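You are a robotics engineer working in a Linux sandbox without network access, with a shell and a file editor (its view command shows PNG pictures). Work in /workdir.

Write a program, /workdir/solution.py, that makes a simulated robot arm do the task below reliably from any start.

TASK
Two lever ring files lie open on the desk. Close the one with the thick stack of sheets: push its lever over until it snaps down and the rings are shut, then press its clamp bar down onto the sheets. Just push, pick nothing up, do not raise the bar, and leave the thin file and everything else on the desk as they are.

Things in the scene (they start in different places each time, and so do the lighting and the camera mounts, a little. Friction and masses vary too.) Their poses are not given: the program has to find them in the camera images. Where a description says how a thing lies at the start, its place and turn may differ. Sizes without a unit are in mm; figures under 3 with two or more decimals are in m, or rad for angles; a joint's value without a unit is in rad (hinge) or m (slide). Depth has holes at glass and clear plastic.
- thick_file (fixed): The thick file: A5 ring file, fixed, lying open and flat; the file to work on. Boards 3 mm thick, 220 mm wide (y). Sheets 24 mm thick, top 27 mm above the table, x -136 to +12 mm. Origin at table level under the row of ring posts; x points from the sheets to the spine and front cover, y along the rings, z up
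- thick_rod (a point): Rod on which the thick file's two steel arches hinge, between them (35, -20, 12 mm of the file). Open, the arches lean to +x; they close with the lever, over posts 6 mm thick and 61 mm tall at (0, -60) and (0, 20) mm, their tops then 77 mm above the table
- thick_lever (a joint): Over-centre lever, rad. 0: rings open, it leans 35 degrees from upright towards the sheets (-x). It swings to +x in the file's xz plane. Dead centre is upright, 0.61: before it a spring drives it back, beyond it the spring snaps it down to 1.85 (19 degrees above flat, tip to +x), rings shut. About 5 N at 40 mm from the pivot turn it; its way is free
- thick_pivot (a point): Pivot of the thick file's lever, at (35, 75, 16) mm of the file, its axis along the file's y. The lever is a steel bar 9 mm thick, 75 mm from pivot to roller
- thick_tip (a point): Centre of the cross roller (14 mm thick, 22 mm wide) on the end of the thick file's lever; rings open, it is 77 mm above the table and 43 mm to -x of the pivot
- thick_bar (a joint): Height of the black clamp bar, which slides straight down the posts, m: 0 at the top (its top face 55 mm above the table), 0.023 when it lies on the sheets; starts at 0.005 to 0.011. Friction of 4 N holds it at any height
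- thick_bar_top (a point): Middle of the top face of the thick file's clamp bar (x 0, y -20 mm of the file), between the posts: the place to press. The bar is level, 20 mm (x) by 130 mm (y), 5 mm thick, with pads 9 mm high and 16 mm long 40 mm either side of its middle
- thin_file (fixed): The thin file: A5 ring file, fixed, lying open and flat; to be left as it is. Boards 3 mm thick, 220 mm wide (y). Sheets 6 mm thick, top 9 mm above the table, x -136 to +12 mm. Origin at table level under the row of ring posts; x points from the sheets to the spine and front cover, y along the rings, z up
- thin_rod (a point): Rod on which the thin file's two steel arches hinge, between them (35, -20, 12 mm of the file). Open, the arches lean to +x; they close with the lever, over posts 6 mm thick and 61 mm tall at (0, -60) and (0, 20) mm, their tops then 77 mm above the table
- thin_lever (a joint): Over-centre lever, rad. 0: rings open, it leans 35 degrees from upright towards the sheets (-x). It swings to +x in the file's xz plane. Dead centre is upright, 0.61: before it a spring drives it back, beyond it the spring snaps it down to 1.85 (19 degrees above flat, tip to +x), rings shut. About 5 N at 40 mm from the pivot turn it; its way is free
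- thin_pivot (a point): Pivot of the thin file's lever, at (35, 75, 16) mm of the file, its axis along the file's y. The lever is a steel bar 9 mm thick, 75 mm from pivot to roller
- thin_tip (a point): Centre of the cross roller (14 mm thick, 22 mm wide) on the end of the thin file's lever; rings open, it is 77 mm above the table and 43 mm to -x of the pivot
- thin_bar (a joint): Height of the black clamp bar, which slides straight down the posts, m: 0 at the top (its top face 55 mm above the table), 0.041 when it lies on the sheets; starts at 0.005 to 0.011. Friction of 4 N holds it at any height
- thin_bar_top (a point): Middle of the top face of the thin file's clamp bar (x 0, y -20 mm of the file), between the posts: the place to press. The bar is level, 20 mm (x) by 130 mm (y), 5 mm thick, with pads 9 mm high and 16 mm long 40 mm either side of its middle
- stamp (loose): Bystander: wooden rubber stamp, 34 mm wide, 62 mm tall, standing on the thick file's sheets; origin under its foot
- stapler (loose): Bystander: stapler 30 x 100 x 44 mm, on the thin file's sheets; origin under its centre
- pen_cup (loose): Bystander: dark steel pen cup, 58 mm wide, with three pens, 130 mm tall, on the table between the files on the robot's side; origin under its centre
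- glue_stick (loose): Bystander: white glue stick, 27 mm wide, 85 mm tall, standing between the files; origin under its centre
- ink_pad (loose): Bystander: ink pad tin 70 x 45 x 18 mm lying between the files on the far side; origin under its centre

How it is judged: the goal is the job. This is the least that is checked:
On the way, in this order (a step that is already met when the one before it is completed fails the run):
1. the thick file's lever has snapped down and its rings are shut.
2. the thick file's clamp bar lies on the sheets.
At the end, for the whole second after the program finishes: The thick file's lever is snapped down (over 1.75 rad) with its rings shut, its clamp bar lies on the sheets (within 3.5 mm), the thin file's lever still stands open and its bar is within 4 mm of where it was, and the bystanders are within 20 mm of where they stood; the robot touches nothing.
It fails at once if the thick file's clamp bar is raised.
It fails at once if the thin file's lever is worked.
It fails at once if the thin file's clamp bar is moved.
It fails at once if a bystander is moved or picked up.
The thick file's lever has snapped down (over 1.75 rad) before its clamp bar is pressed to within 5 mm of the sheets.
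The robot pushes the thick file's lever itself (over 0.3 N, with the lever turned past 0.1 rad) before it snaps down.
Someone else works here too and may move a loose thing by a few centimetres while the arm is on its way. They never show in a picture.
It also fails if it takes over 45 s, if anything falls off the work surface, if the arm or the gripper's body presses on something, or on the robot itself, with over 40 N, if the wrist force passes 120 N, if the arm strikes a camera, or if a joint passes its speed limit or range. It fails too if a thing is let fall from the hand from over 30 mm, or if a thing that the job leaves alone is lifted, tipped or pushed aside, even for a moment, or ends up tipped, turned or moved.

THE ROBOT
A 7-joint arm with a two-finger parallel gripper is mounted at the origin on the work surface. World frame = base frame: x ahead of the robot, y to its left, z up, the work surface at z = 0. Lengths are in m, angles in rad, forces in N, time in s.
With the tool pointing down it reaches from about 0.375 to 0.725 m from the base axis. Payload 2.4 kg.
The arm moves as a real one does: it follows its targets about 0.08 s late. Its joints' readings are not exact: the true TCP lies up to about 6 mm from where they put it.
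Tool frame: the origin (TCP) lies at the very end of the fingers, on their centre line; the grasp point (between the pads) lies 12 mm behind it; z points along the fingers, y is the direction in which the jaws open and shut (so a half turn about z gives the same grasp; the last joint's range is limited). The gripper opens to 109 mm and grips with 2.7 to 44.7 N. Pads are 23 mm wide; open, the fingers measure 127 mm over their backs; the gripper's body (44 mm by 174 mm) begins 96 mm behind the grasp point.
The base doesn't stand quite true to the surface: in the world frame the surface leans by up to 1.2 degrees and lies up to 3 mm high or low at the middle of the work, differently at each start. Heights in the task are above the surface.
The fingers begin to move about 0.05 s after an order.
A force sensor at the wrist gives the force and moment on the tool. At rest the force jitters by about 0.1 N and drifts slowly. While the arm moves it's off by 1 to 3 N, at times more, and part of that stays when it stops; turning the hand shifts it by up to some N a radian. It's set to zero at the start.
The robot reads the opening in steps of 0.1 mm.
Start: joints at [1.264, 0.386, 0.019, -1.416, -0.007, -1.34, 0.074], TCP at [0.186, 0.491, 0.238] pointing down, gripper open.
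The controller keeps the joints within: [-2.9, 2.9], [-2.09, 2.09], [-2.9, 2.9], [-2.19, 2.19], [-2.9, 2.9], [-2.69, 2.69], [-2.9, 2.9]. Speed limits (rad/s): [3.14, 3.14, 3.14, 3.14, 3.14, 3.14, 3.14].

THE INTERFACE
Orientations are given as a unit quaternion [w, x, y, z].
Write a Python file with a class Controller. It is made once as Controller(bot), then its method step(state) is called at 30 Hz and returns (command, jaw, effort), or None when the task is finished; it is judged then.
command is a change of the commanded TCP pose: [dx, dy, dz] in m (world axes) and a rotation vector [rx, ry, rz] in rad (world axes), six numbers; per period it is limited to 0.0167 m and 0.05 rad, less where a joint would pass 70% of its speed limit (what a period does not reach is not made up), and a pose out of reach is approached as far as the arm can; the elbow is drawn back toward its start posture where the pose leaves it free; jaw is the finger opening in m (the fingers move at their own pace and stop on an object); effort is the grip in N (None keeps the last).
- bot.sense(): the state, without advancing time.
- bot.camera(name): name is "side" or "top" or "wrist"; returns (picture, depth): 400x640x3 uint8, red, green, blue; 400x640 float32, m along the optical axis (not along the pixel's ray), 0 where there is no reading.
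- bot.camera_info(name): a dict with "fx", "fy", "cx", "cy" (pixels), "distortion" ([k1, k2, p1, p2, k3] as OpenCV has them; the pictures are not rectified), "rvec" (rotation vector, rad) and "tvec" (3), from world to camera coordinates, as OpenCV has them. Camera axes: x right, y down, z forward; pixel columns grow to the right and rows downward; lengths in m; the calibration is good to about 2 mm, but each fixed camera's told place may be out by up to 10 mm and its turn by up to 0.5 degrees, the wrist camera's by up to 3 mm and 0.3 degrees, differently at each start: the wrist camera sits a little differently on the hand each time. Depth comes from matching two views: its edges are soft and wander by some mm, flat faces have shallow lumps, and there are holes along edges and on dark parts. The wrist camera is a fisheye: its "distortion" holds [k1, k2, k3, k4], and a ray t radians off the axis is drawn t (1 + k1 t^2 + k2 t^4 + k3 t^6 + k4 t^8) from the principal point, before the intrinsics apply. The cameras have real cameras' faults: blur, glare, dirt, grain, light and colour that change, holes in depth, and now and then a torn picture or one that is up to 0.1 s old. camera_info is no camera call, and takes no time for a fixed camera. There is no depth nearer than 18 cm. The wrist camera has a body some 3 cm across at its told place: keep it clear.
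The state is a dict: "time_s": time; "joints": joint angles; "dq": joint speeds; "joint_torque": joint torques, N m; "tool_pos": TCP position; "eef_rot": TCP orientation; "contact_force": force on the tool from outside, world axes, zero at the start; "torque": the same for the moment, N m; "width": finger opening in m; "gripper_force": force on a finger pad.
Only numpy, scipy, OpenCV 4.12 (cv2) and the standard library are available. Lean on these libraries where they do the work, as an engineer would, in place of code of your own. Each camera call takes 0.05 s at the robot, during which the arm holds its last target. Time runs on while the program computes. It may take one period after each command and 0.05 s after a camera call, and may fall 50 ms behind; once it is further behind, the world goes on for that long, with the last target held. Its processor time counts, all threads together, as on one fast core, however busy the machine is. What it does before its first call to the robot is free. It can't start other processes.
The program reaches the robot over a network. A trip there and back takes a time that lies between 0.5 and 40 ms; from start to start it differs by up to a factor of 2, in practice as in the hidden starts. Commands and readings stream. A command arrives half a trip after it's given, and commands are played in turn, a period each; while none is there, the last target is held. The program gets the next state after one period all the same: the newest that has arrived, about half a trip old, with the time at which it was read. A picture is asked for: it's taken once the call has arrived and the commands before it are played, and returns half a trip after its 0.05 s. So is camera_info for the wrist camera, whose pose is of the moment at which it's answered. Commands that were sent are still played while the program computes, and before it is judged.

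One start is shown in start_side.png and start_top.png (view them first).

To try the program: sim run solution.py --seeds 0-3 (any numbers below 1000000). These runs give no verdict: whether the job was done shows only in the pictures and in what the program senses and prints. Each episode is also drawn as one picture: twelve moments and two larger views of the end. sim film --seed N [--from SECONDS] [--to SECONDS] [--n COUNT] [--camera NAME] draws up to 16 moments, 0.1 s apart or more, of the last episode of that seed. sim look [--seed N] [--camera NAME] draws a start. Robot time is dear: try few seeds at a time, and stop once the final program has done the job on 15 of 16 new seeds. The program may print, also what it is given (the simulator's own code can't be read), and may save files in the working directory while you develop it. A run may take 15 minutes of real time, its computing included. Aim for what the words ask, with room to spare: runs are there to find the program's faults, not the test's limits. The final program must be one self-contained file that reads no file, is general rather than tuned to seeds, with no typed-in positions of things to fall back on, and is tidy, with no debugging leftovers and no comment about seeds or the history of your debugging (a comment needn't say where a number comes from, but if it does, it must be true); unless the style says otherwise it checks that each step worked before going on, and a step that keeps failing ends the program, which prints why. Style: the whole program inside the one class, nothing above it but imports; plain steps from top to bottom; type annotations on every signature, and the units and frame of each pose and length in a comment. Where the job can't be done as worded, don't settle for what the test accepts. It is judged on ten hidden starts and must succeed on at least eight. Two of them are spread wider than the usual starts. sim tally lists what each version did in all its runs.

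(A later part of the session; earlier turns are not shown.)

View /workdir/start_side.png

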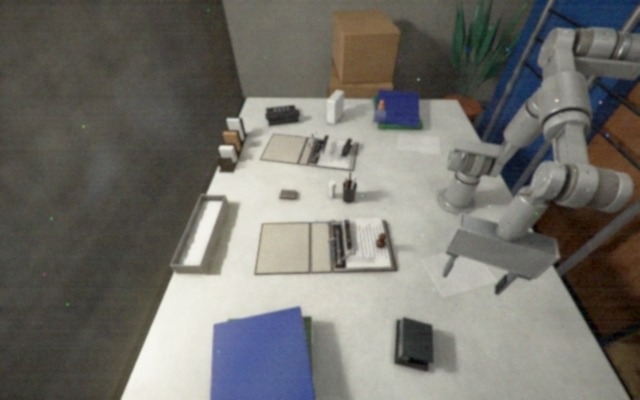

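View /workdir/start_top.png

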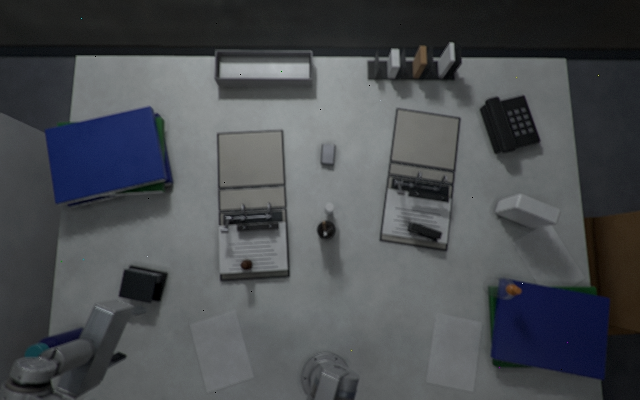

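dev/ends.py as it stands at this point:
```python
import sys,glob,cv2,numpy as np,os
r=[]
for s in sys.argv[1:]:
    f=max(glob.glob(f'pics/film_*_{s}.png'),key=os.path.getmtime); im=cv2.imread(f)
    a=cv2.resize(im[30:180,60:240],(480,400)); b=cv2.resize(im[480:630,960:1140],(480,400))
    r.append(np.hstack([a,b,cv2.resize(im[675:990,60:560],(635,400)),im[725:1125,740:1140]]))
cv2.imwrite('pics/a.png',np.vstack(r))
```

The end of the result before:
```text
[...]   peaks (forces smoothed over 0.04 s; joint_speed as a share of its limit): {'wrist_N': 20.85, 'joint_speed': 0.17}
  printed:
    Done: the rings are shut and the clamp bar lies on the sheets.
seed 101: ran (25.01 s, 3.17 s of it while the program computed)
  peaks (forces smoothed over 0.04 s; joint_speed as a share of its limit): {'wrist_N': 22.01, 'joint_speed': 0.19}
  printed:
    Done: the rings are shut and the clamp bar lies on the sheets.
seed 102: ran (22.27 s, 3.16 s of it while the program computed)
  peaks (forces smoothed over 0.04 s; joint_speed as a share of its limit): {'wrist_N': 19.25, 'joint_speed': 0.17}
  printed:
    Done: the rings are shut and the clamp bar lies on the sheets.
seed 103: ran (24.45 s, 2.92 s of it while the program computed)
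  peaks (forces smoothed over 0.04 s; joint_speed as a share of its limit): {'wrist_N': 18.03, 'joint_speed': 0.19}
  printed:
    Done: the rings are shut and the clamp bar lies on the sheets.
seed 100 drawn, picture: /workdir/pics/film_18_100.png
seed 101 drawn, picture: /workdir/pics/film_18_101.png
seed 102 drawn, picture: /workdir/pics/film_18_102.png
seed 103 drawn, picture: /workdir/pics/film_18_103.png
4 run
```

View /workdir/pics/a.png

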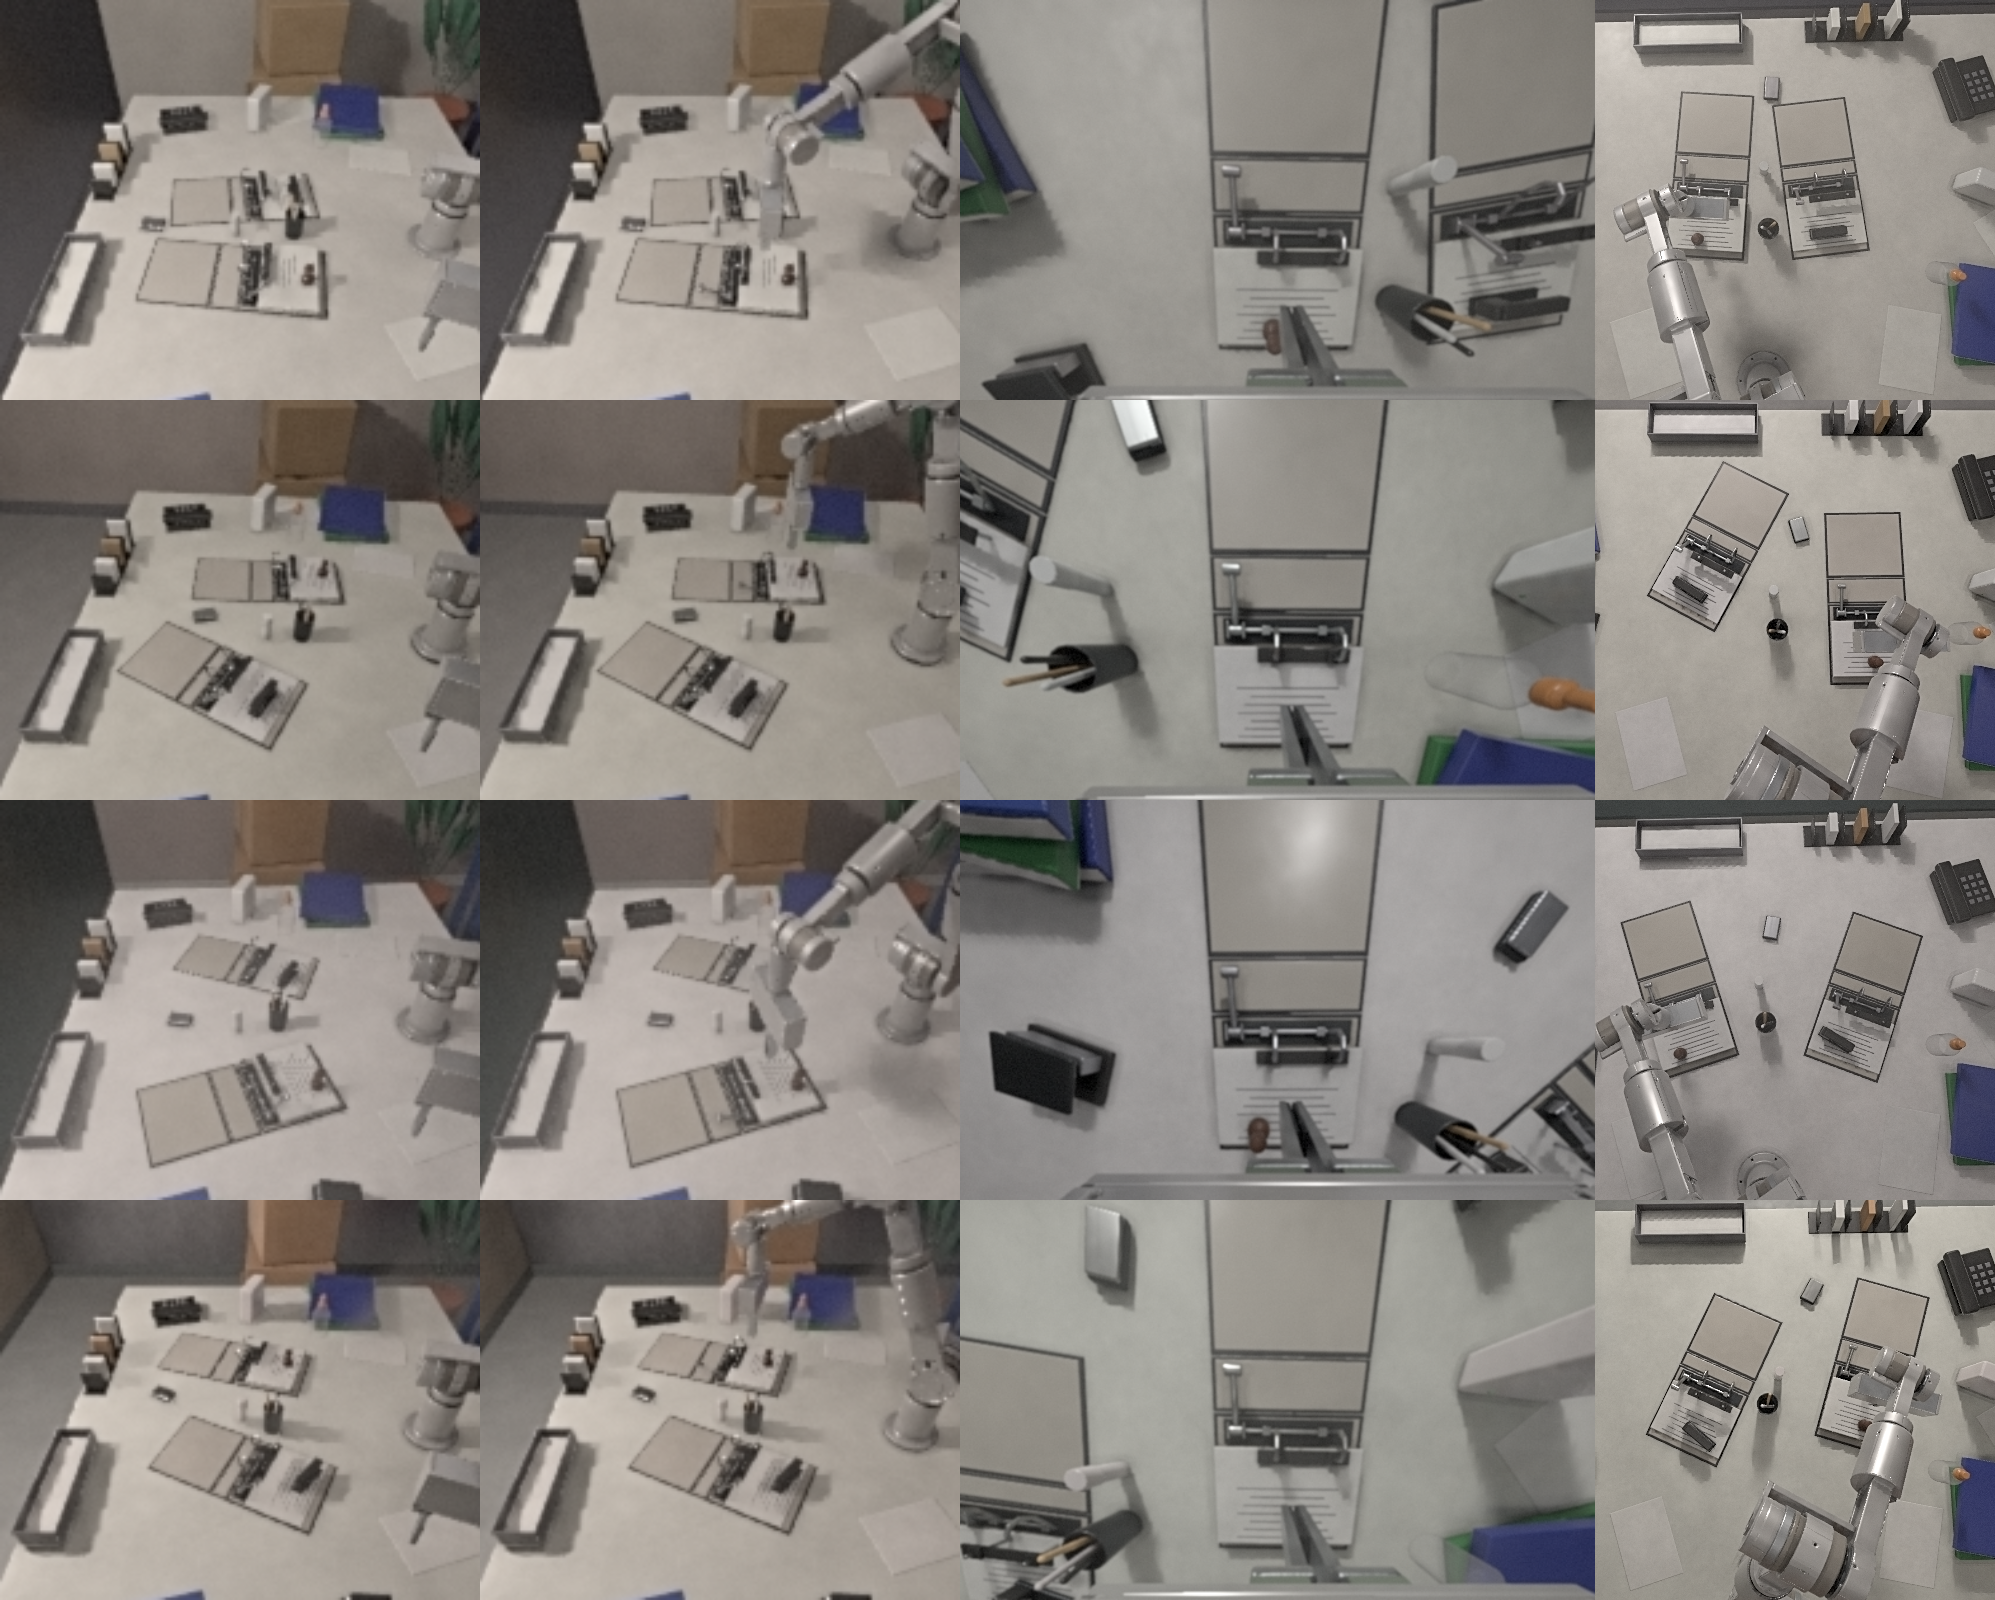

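```bash
cd /workdir; sim run solution.py --seeds 104-107 | grep -v drawn; python3 dev/ends.py 104 105 106 107; cp pics/a.png pics/e1.png;  sim run solution.py --seeds 108-111 | grep -v drawn; python3 dev/ends.py 108 109 110 111; cp pics/a.png pics/e2.png
```

View /workdir/pics/e1.png

View /workdir/pics/e2.png

```text
seed 104: ran (21.5 s, 1.83 s of it while the program computed)
  peaks (forces smoothed over 0.04 s; joint_speed as a share of its limit): {'wrist_N': 18.41, 'joint_speed': 0.19}
  printed:
    Done: the rings are shut and the clamp bar lies on the sheets.
seed 105: ran (21.49 s, 1.72 s of it while the program computed)
  peaks (forces smoothed over 0.04 s; joint_speed as a share of its limit): {'wrist_N': 18.2, 'joint_speed': 0.24}
  printed:
    Done: the rings are shut and the clamp bar lies on the sheets.
seed 106: ran (23.44 s, 2.15 s of it while the program computed)
  peaks (forces smoothed over 0.04 s; joint_speed as a share of its limit): {'wrist_N': 18.61, 'joint_speed': 0.19}
  printed:
    Done: the rings are shut and the clamp bar lies on the sheets.
seed 107: ran (21.52 s, 1.72 s of it while the program computed)
  peaks (forces smoothed over 0.04 s; joint_speed as a share of its limit): {'wrist_N': 20.34, 'joint_speed': 0.17}
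  printed:
    Done: the rings are shut and the clamp bar lies on the sheets.
4 run
seed 108: ran (22.34 s, 2.32 s of it while the program computed)
  peaks (forces smoothed over 0.04 s; joint_speed as a share of its limit): {'wrist_N': 19.77, 'joint_speed': 0.18}
  printed:
    Done: the rings are shut and the clamp bar lies on the sheets.
seed 109: ran (24.0 s, 1.87 s of it while the program computed)
  peaks (forces smoothed over 0.04 s; joint_speed as a share of its limit): {'wrist_N': 18.34, 'joint_speed': 0.18}
  printed:
    Done: the rings are shut and the clamp bar lies on the sheets.
seed 110: ran (23.37 s, 2.0 s of it while the program computed)
  peaks (forces smoothed over 0.04 s; joint_speed as a share of its limit): {'wrist_N': 19.52, 'joint_speed': 0.19}
  printed:
    Done: the rings are shut and the clamp bar lies on the sheets.
seed 111: ran (22.78 s, 2.23 s of it while the program computed)
  peaks (forces smoothed over 0.04 s; joint_speed as a share of its limit): {'wrist_N': 17.81, 'joint_speed': 0.19}
  printed:
    Done: the rings are shut and the clamp bar lies on the sheets.
4 run
```

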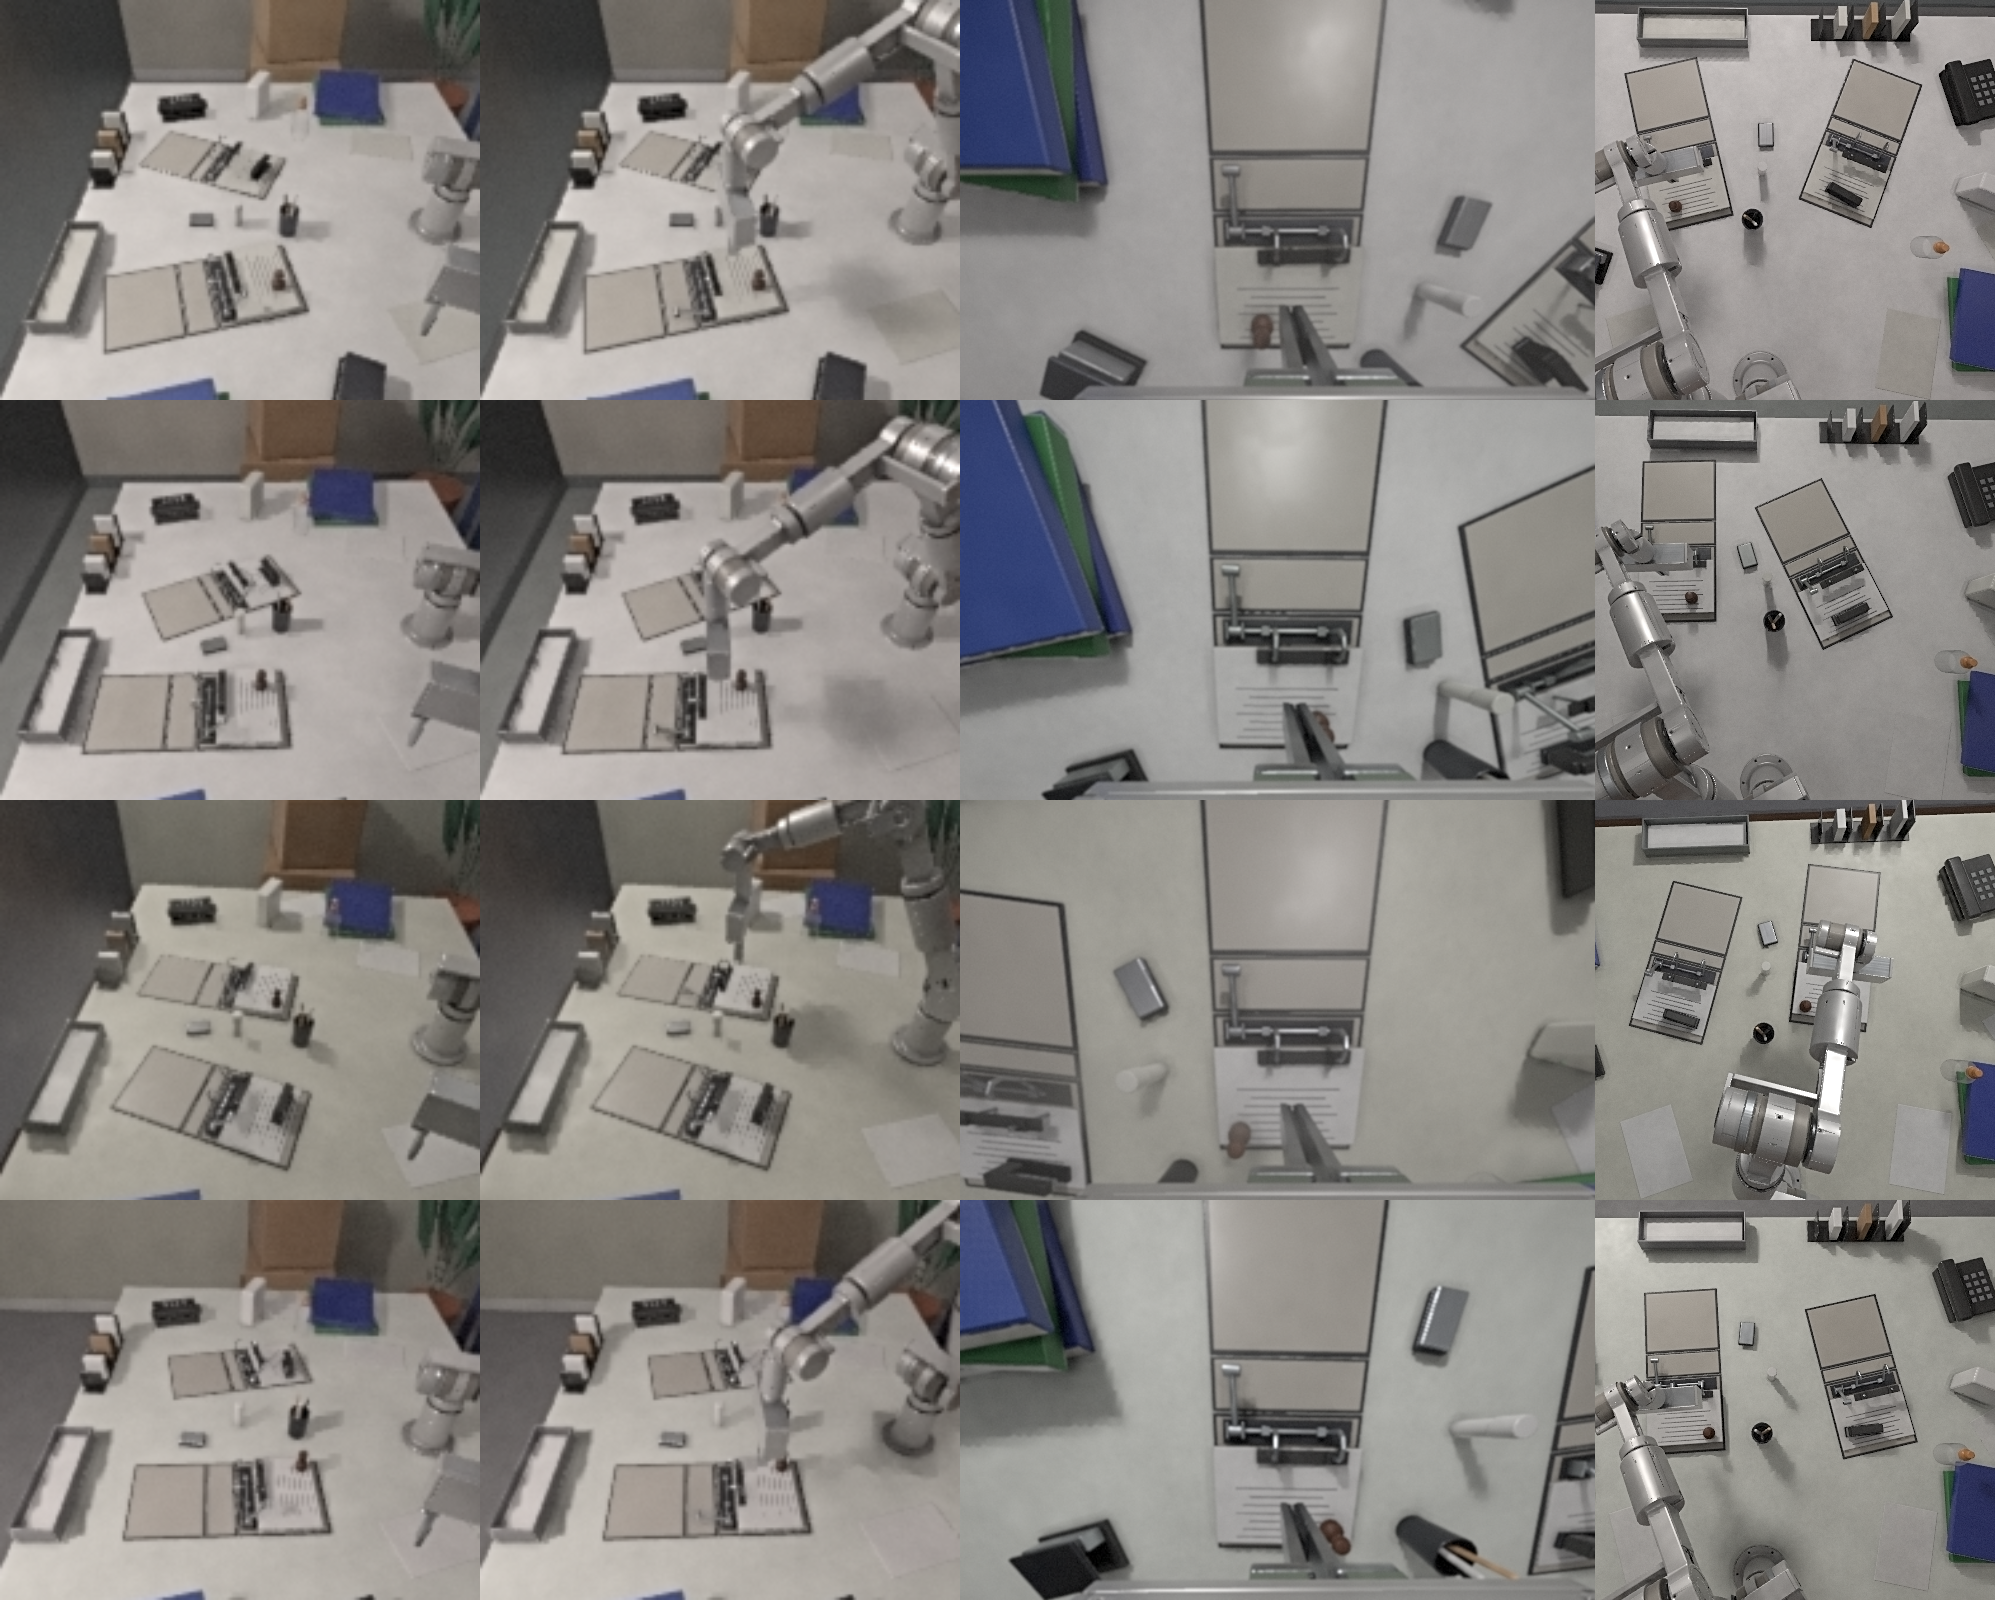

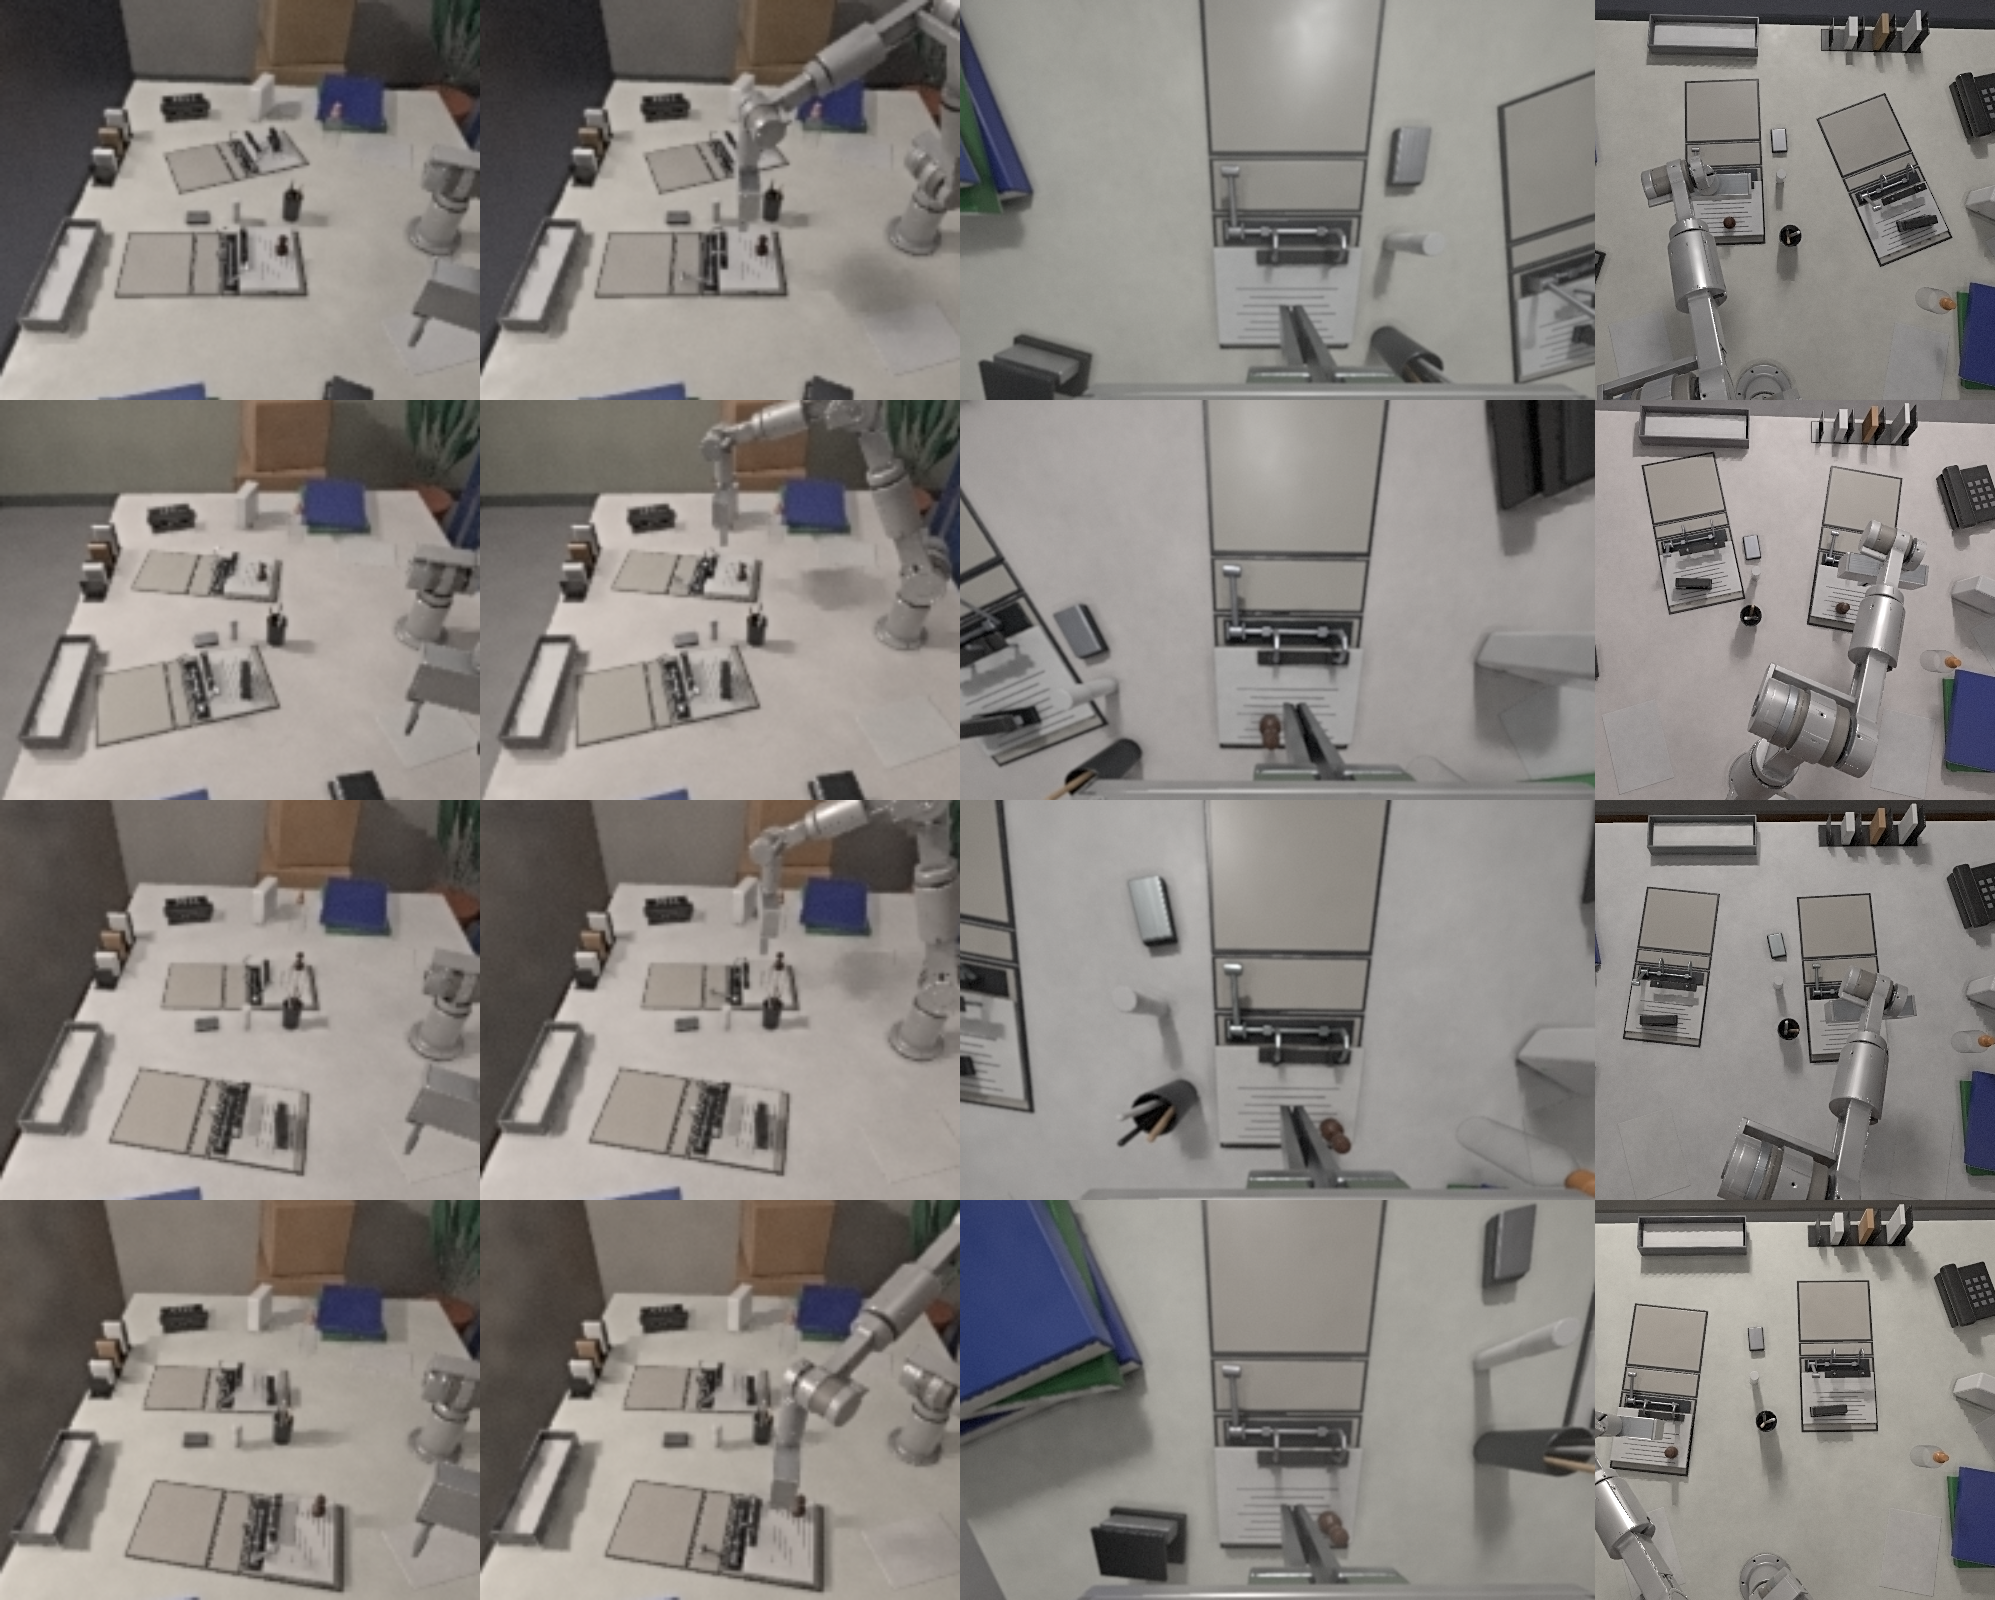

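```bash
cd /workdir; sim run solution.py --seeds 112-115 | grep -v drawn; python3 dev/ends.py 112 113 114 115; sim film --seed 110 --from 8.5 --to 13 --n 8 --camera side; sim tally; cp $(ls -t pics/part_*_110.png | head -1) pics/p110.png
```

View /workdir/pics/a.png

View /workdir/pics/p110.png

```text
seed 112: ran (22.13 s, 2.37 s of it while the program computed)
  peaks (forces smoothed over 0.04 s; joint_speed as a share of its limit): {'wrist_N': 20.65, 'joint_speed': 0.18}
  printed:
    Done: the rings are shut and the clamp bar lies on the sheets.
seed 113: ran (21.78 s, 2.01 s of it while the program computed)
  peaks (forces smoothed over 0.04 s; joint_speed as a share of its limit): {'wrist_N': 21.94, 'joint_speed': 0.17}
  printed:
    Done: the rings are shut and the clamp bar lies on the sheets.
seed 114: ran (23.7 s, 2.47 s of it while the program computed)
  peaks (forces smoothed over 0.04 s; joint_speed as a share of its limit): {'wrist_N': 20.16, 'joint_speed': 0.18}
  printed:
    Done: the rings are shut and the clamp bar lies on the sheets.
seed 115: ran (24.65 s, 3.46 s of it while the program computed)
  peaks (forces smoothed over 0.04 s; joint_speed as a share of its limit): {'wrist_N': 18.99, 'joint_speed': 0.19}
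  printed:
    Done: the rings are shut and the clamp bar lies on the sheets.
4 run
picture: /workdir/pics/part_2_110.png
version 1, dev/cap0.py: 2 runs, on seeds 0-1; peak wrist force 0 N, highest fall 0 mm, largest shift of a thing to be left alone 0 mm
version 2, dev/cap1.py: 3 runs, on seeds 0-2; peak wrist force 3 N, highest fall 0 mm, largest shift of a thing to be left alone 0 mm
version 3, dev/logged.py: 2 runs, on seeds 0-1; peak wrist force 20 N, highest fall 0 mm, largest shift of a thing to be left alone 0 mm
version 4, dev/logged.py: 3 runs, on seeds 0,3-4; peak wrist force 20 N, highest fall 0 mm, largest shift of a thing to be left alone 0 mm
version 5, dev/logged.py: 4 runs, on seeds 5-8; peak wrist force 20 N, highest fall 0 mm, largest shift of a thing to be left alone 0 mm
version 6, solution.py as it stands: 16 runs, on seeds 100-115; peak wrist force 22 N, highest fall 0 mm, largest shift of a thing to be left alone 0 mm
```

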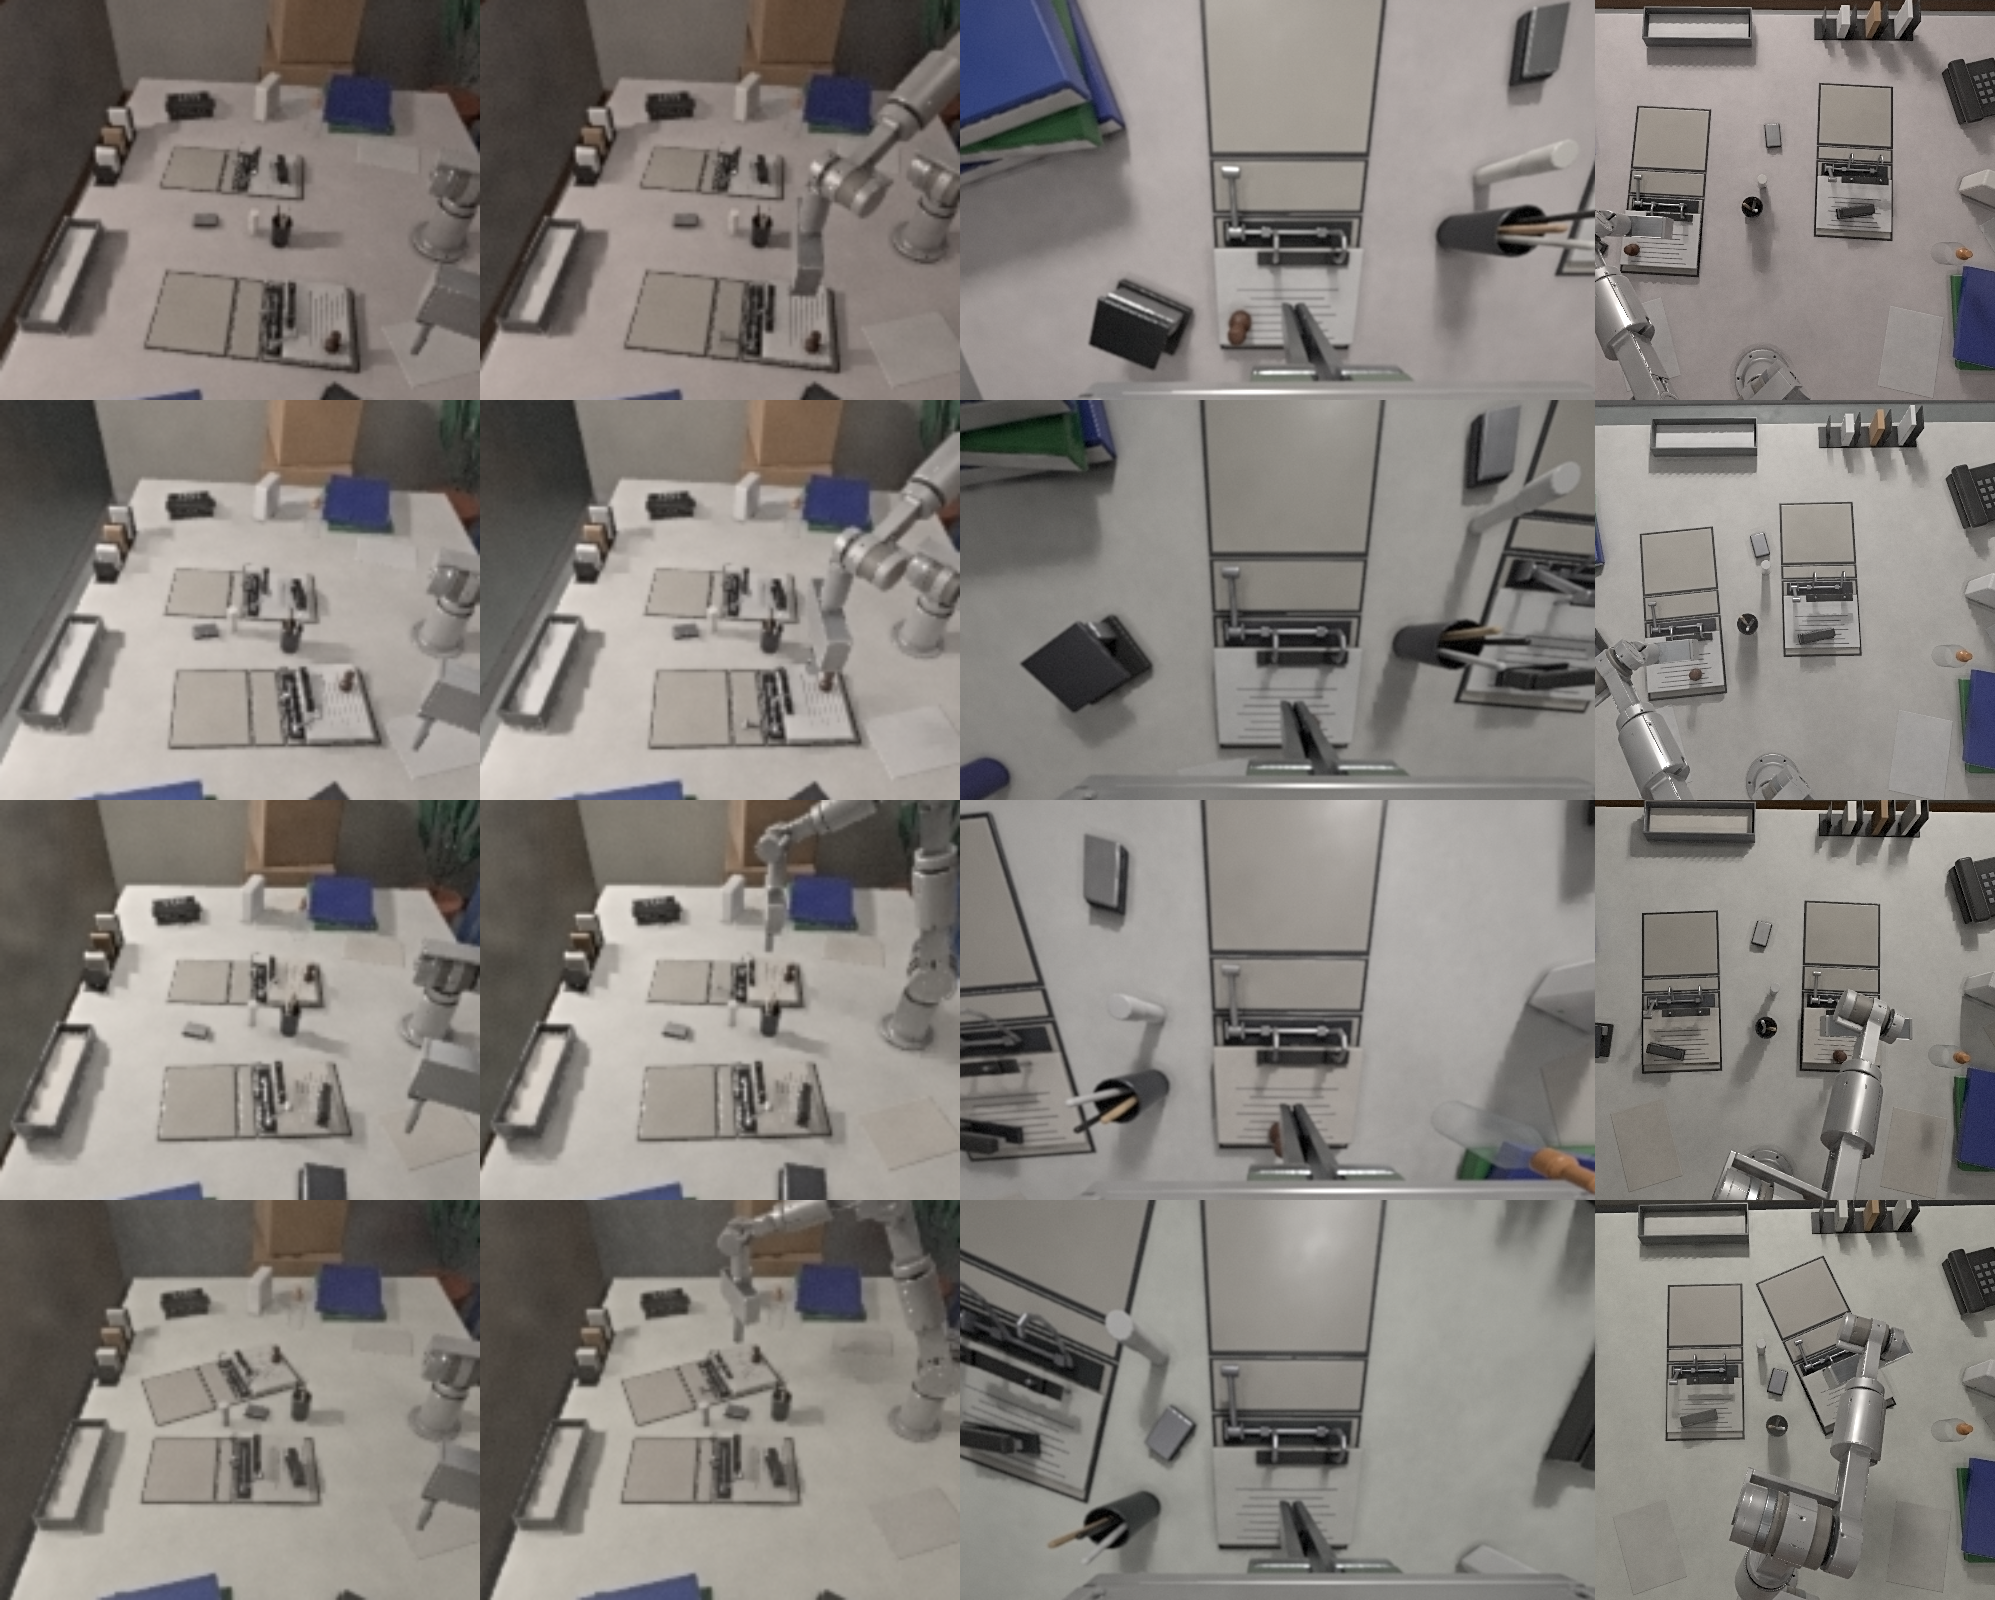

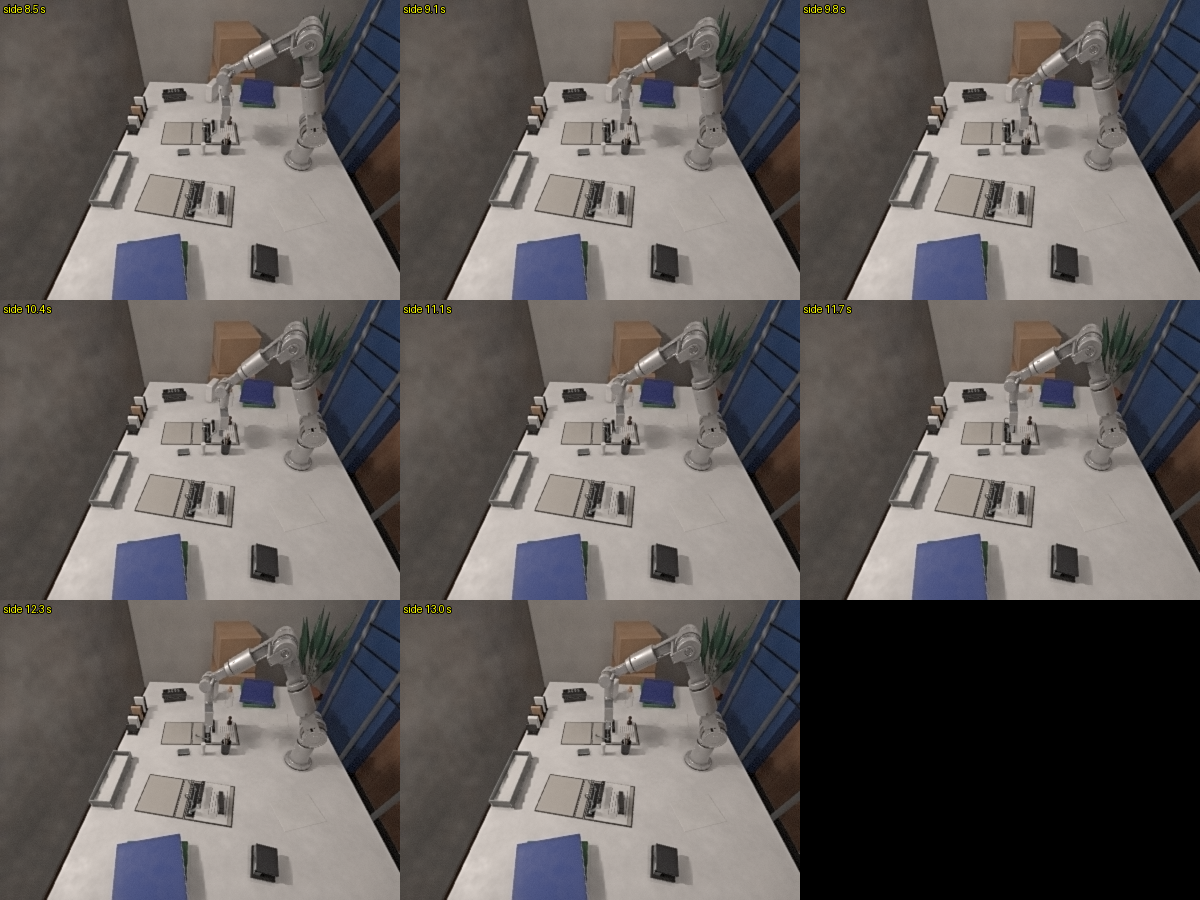

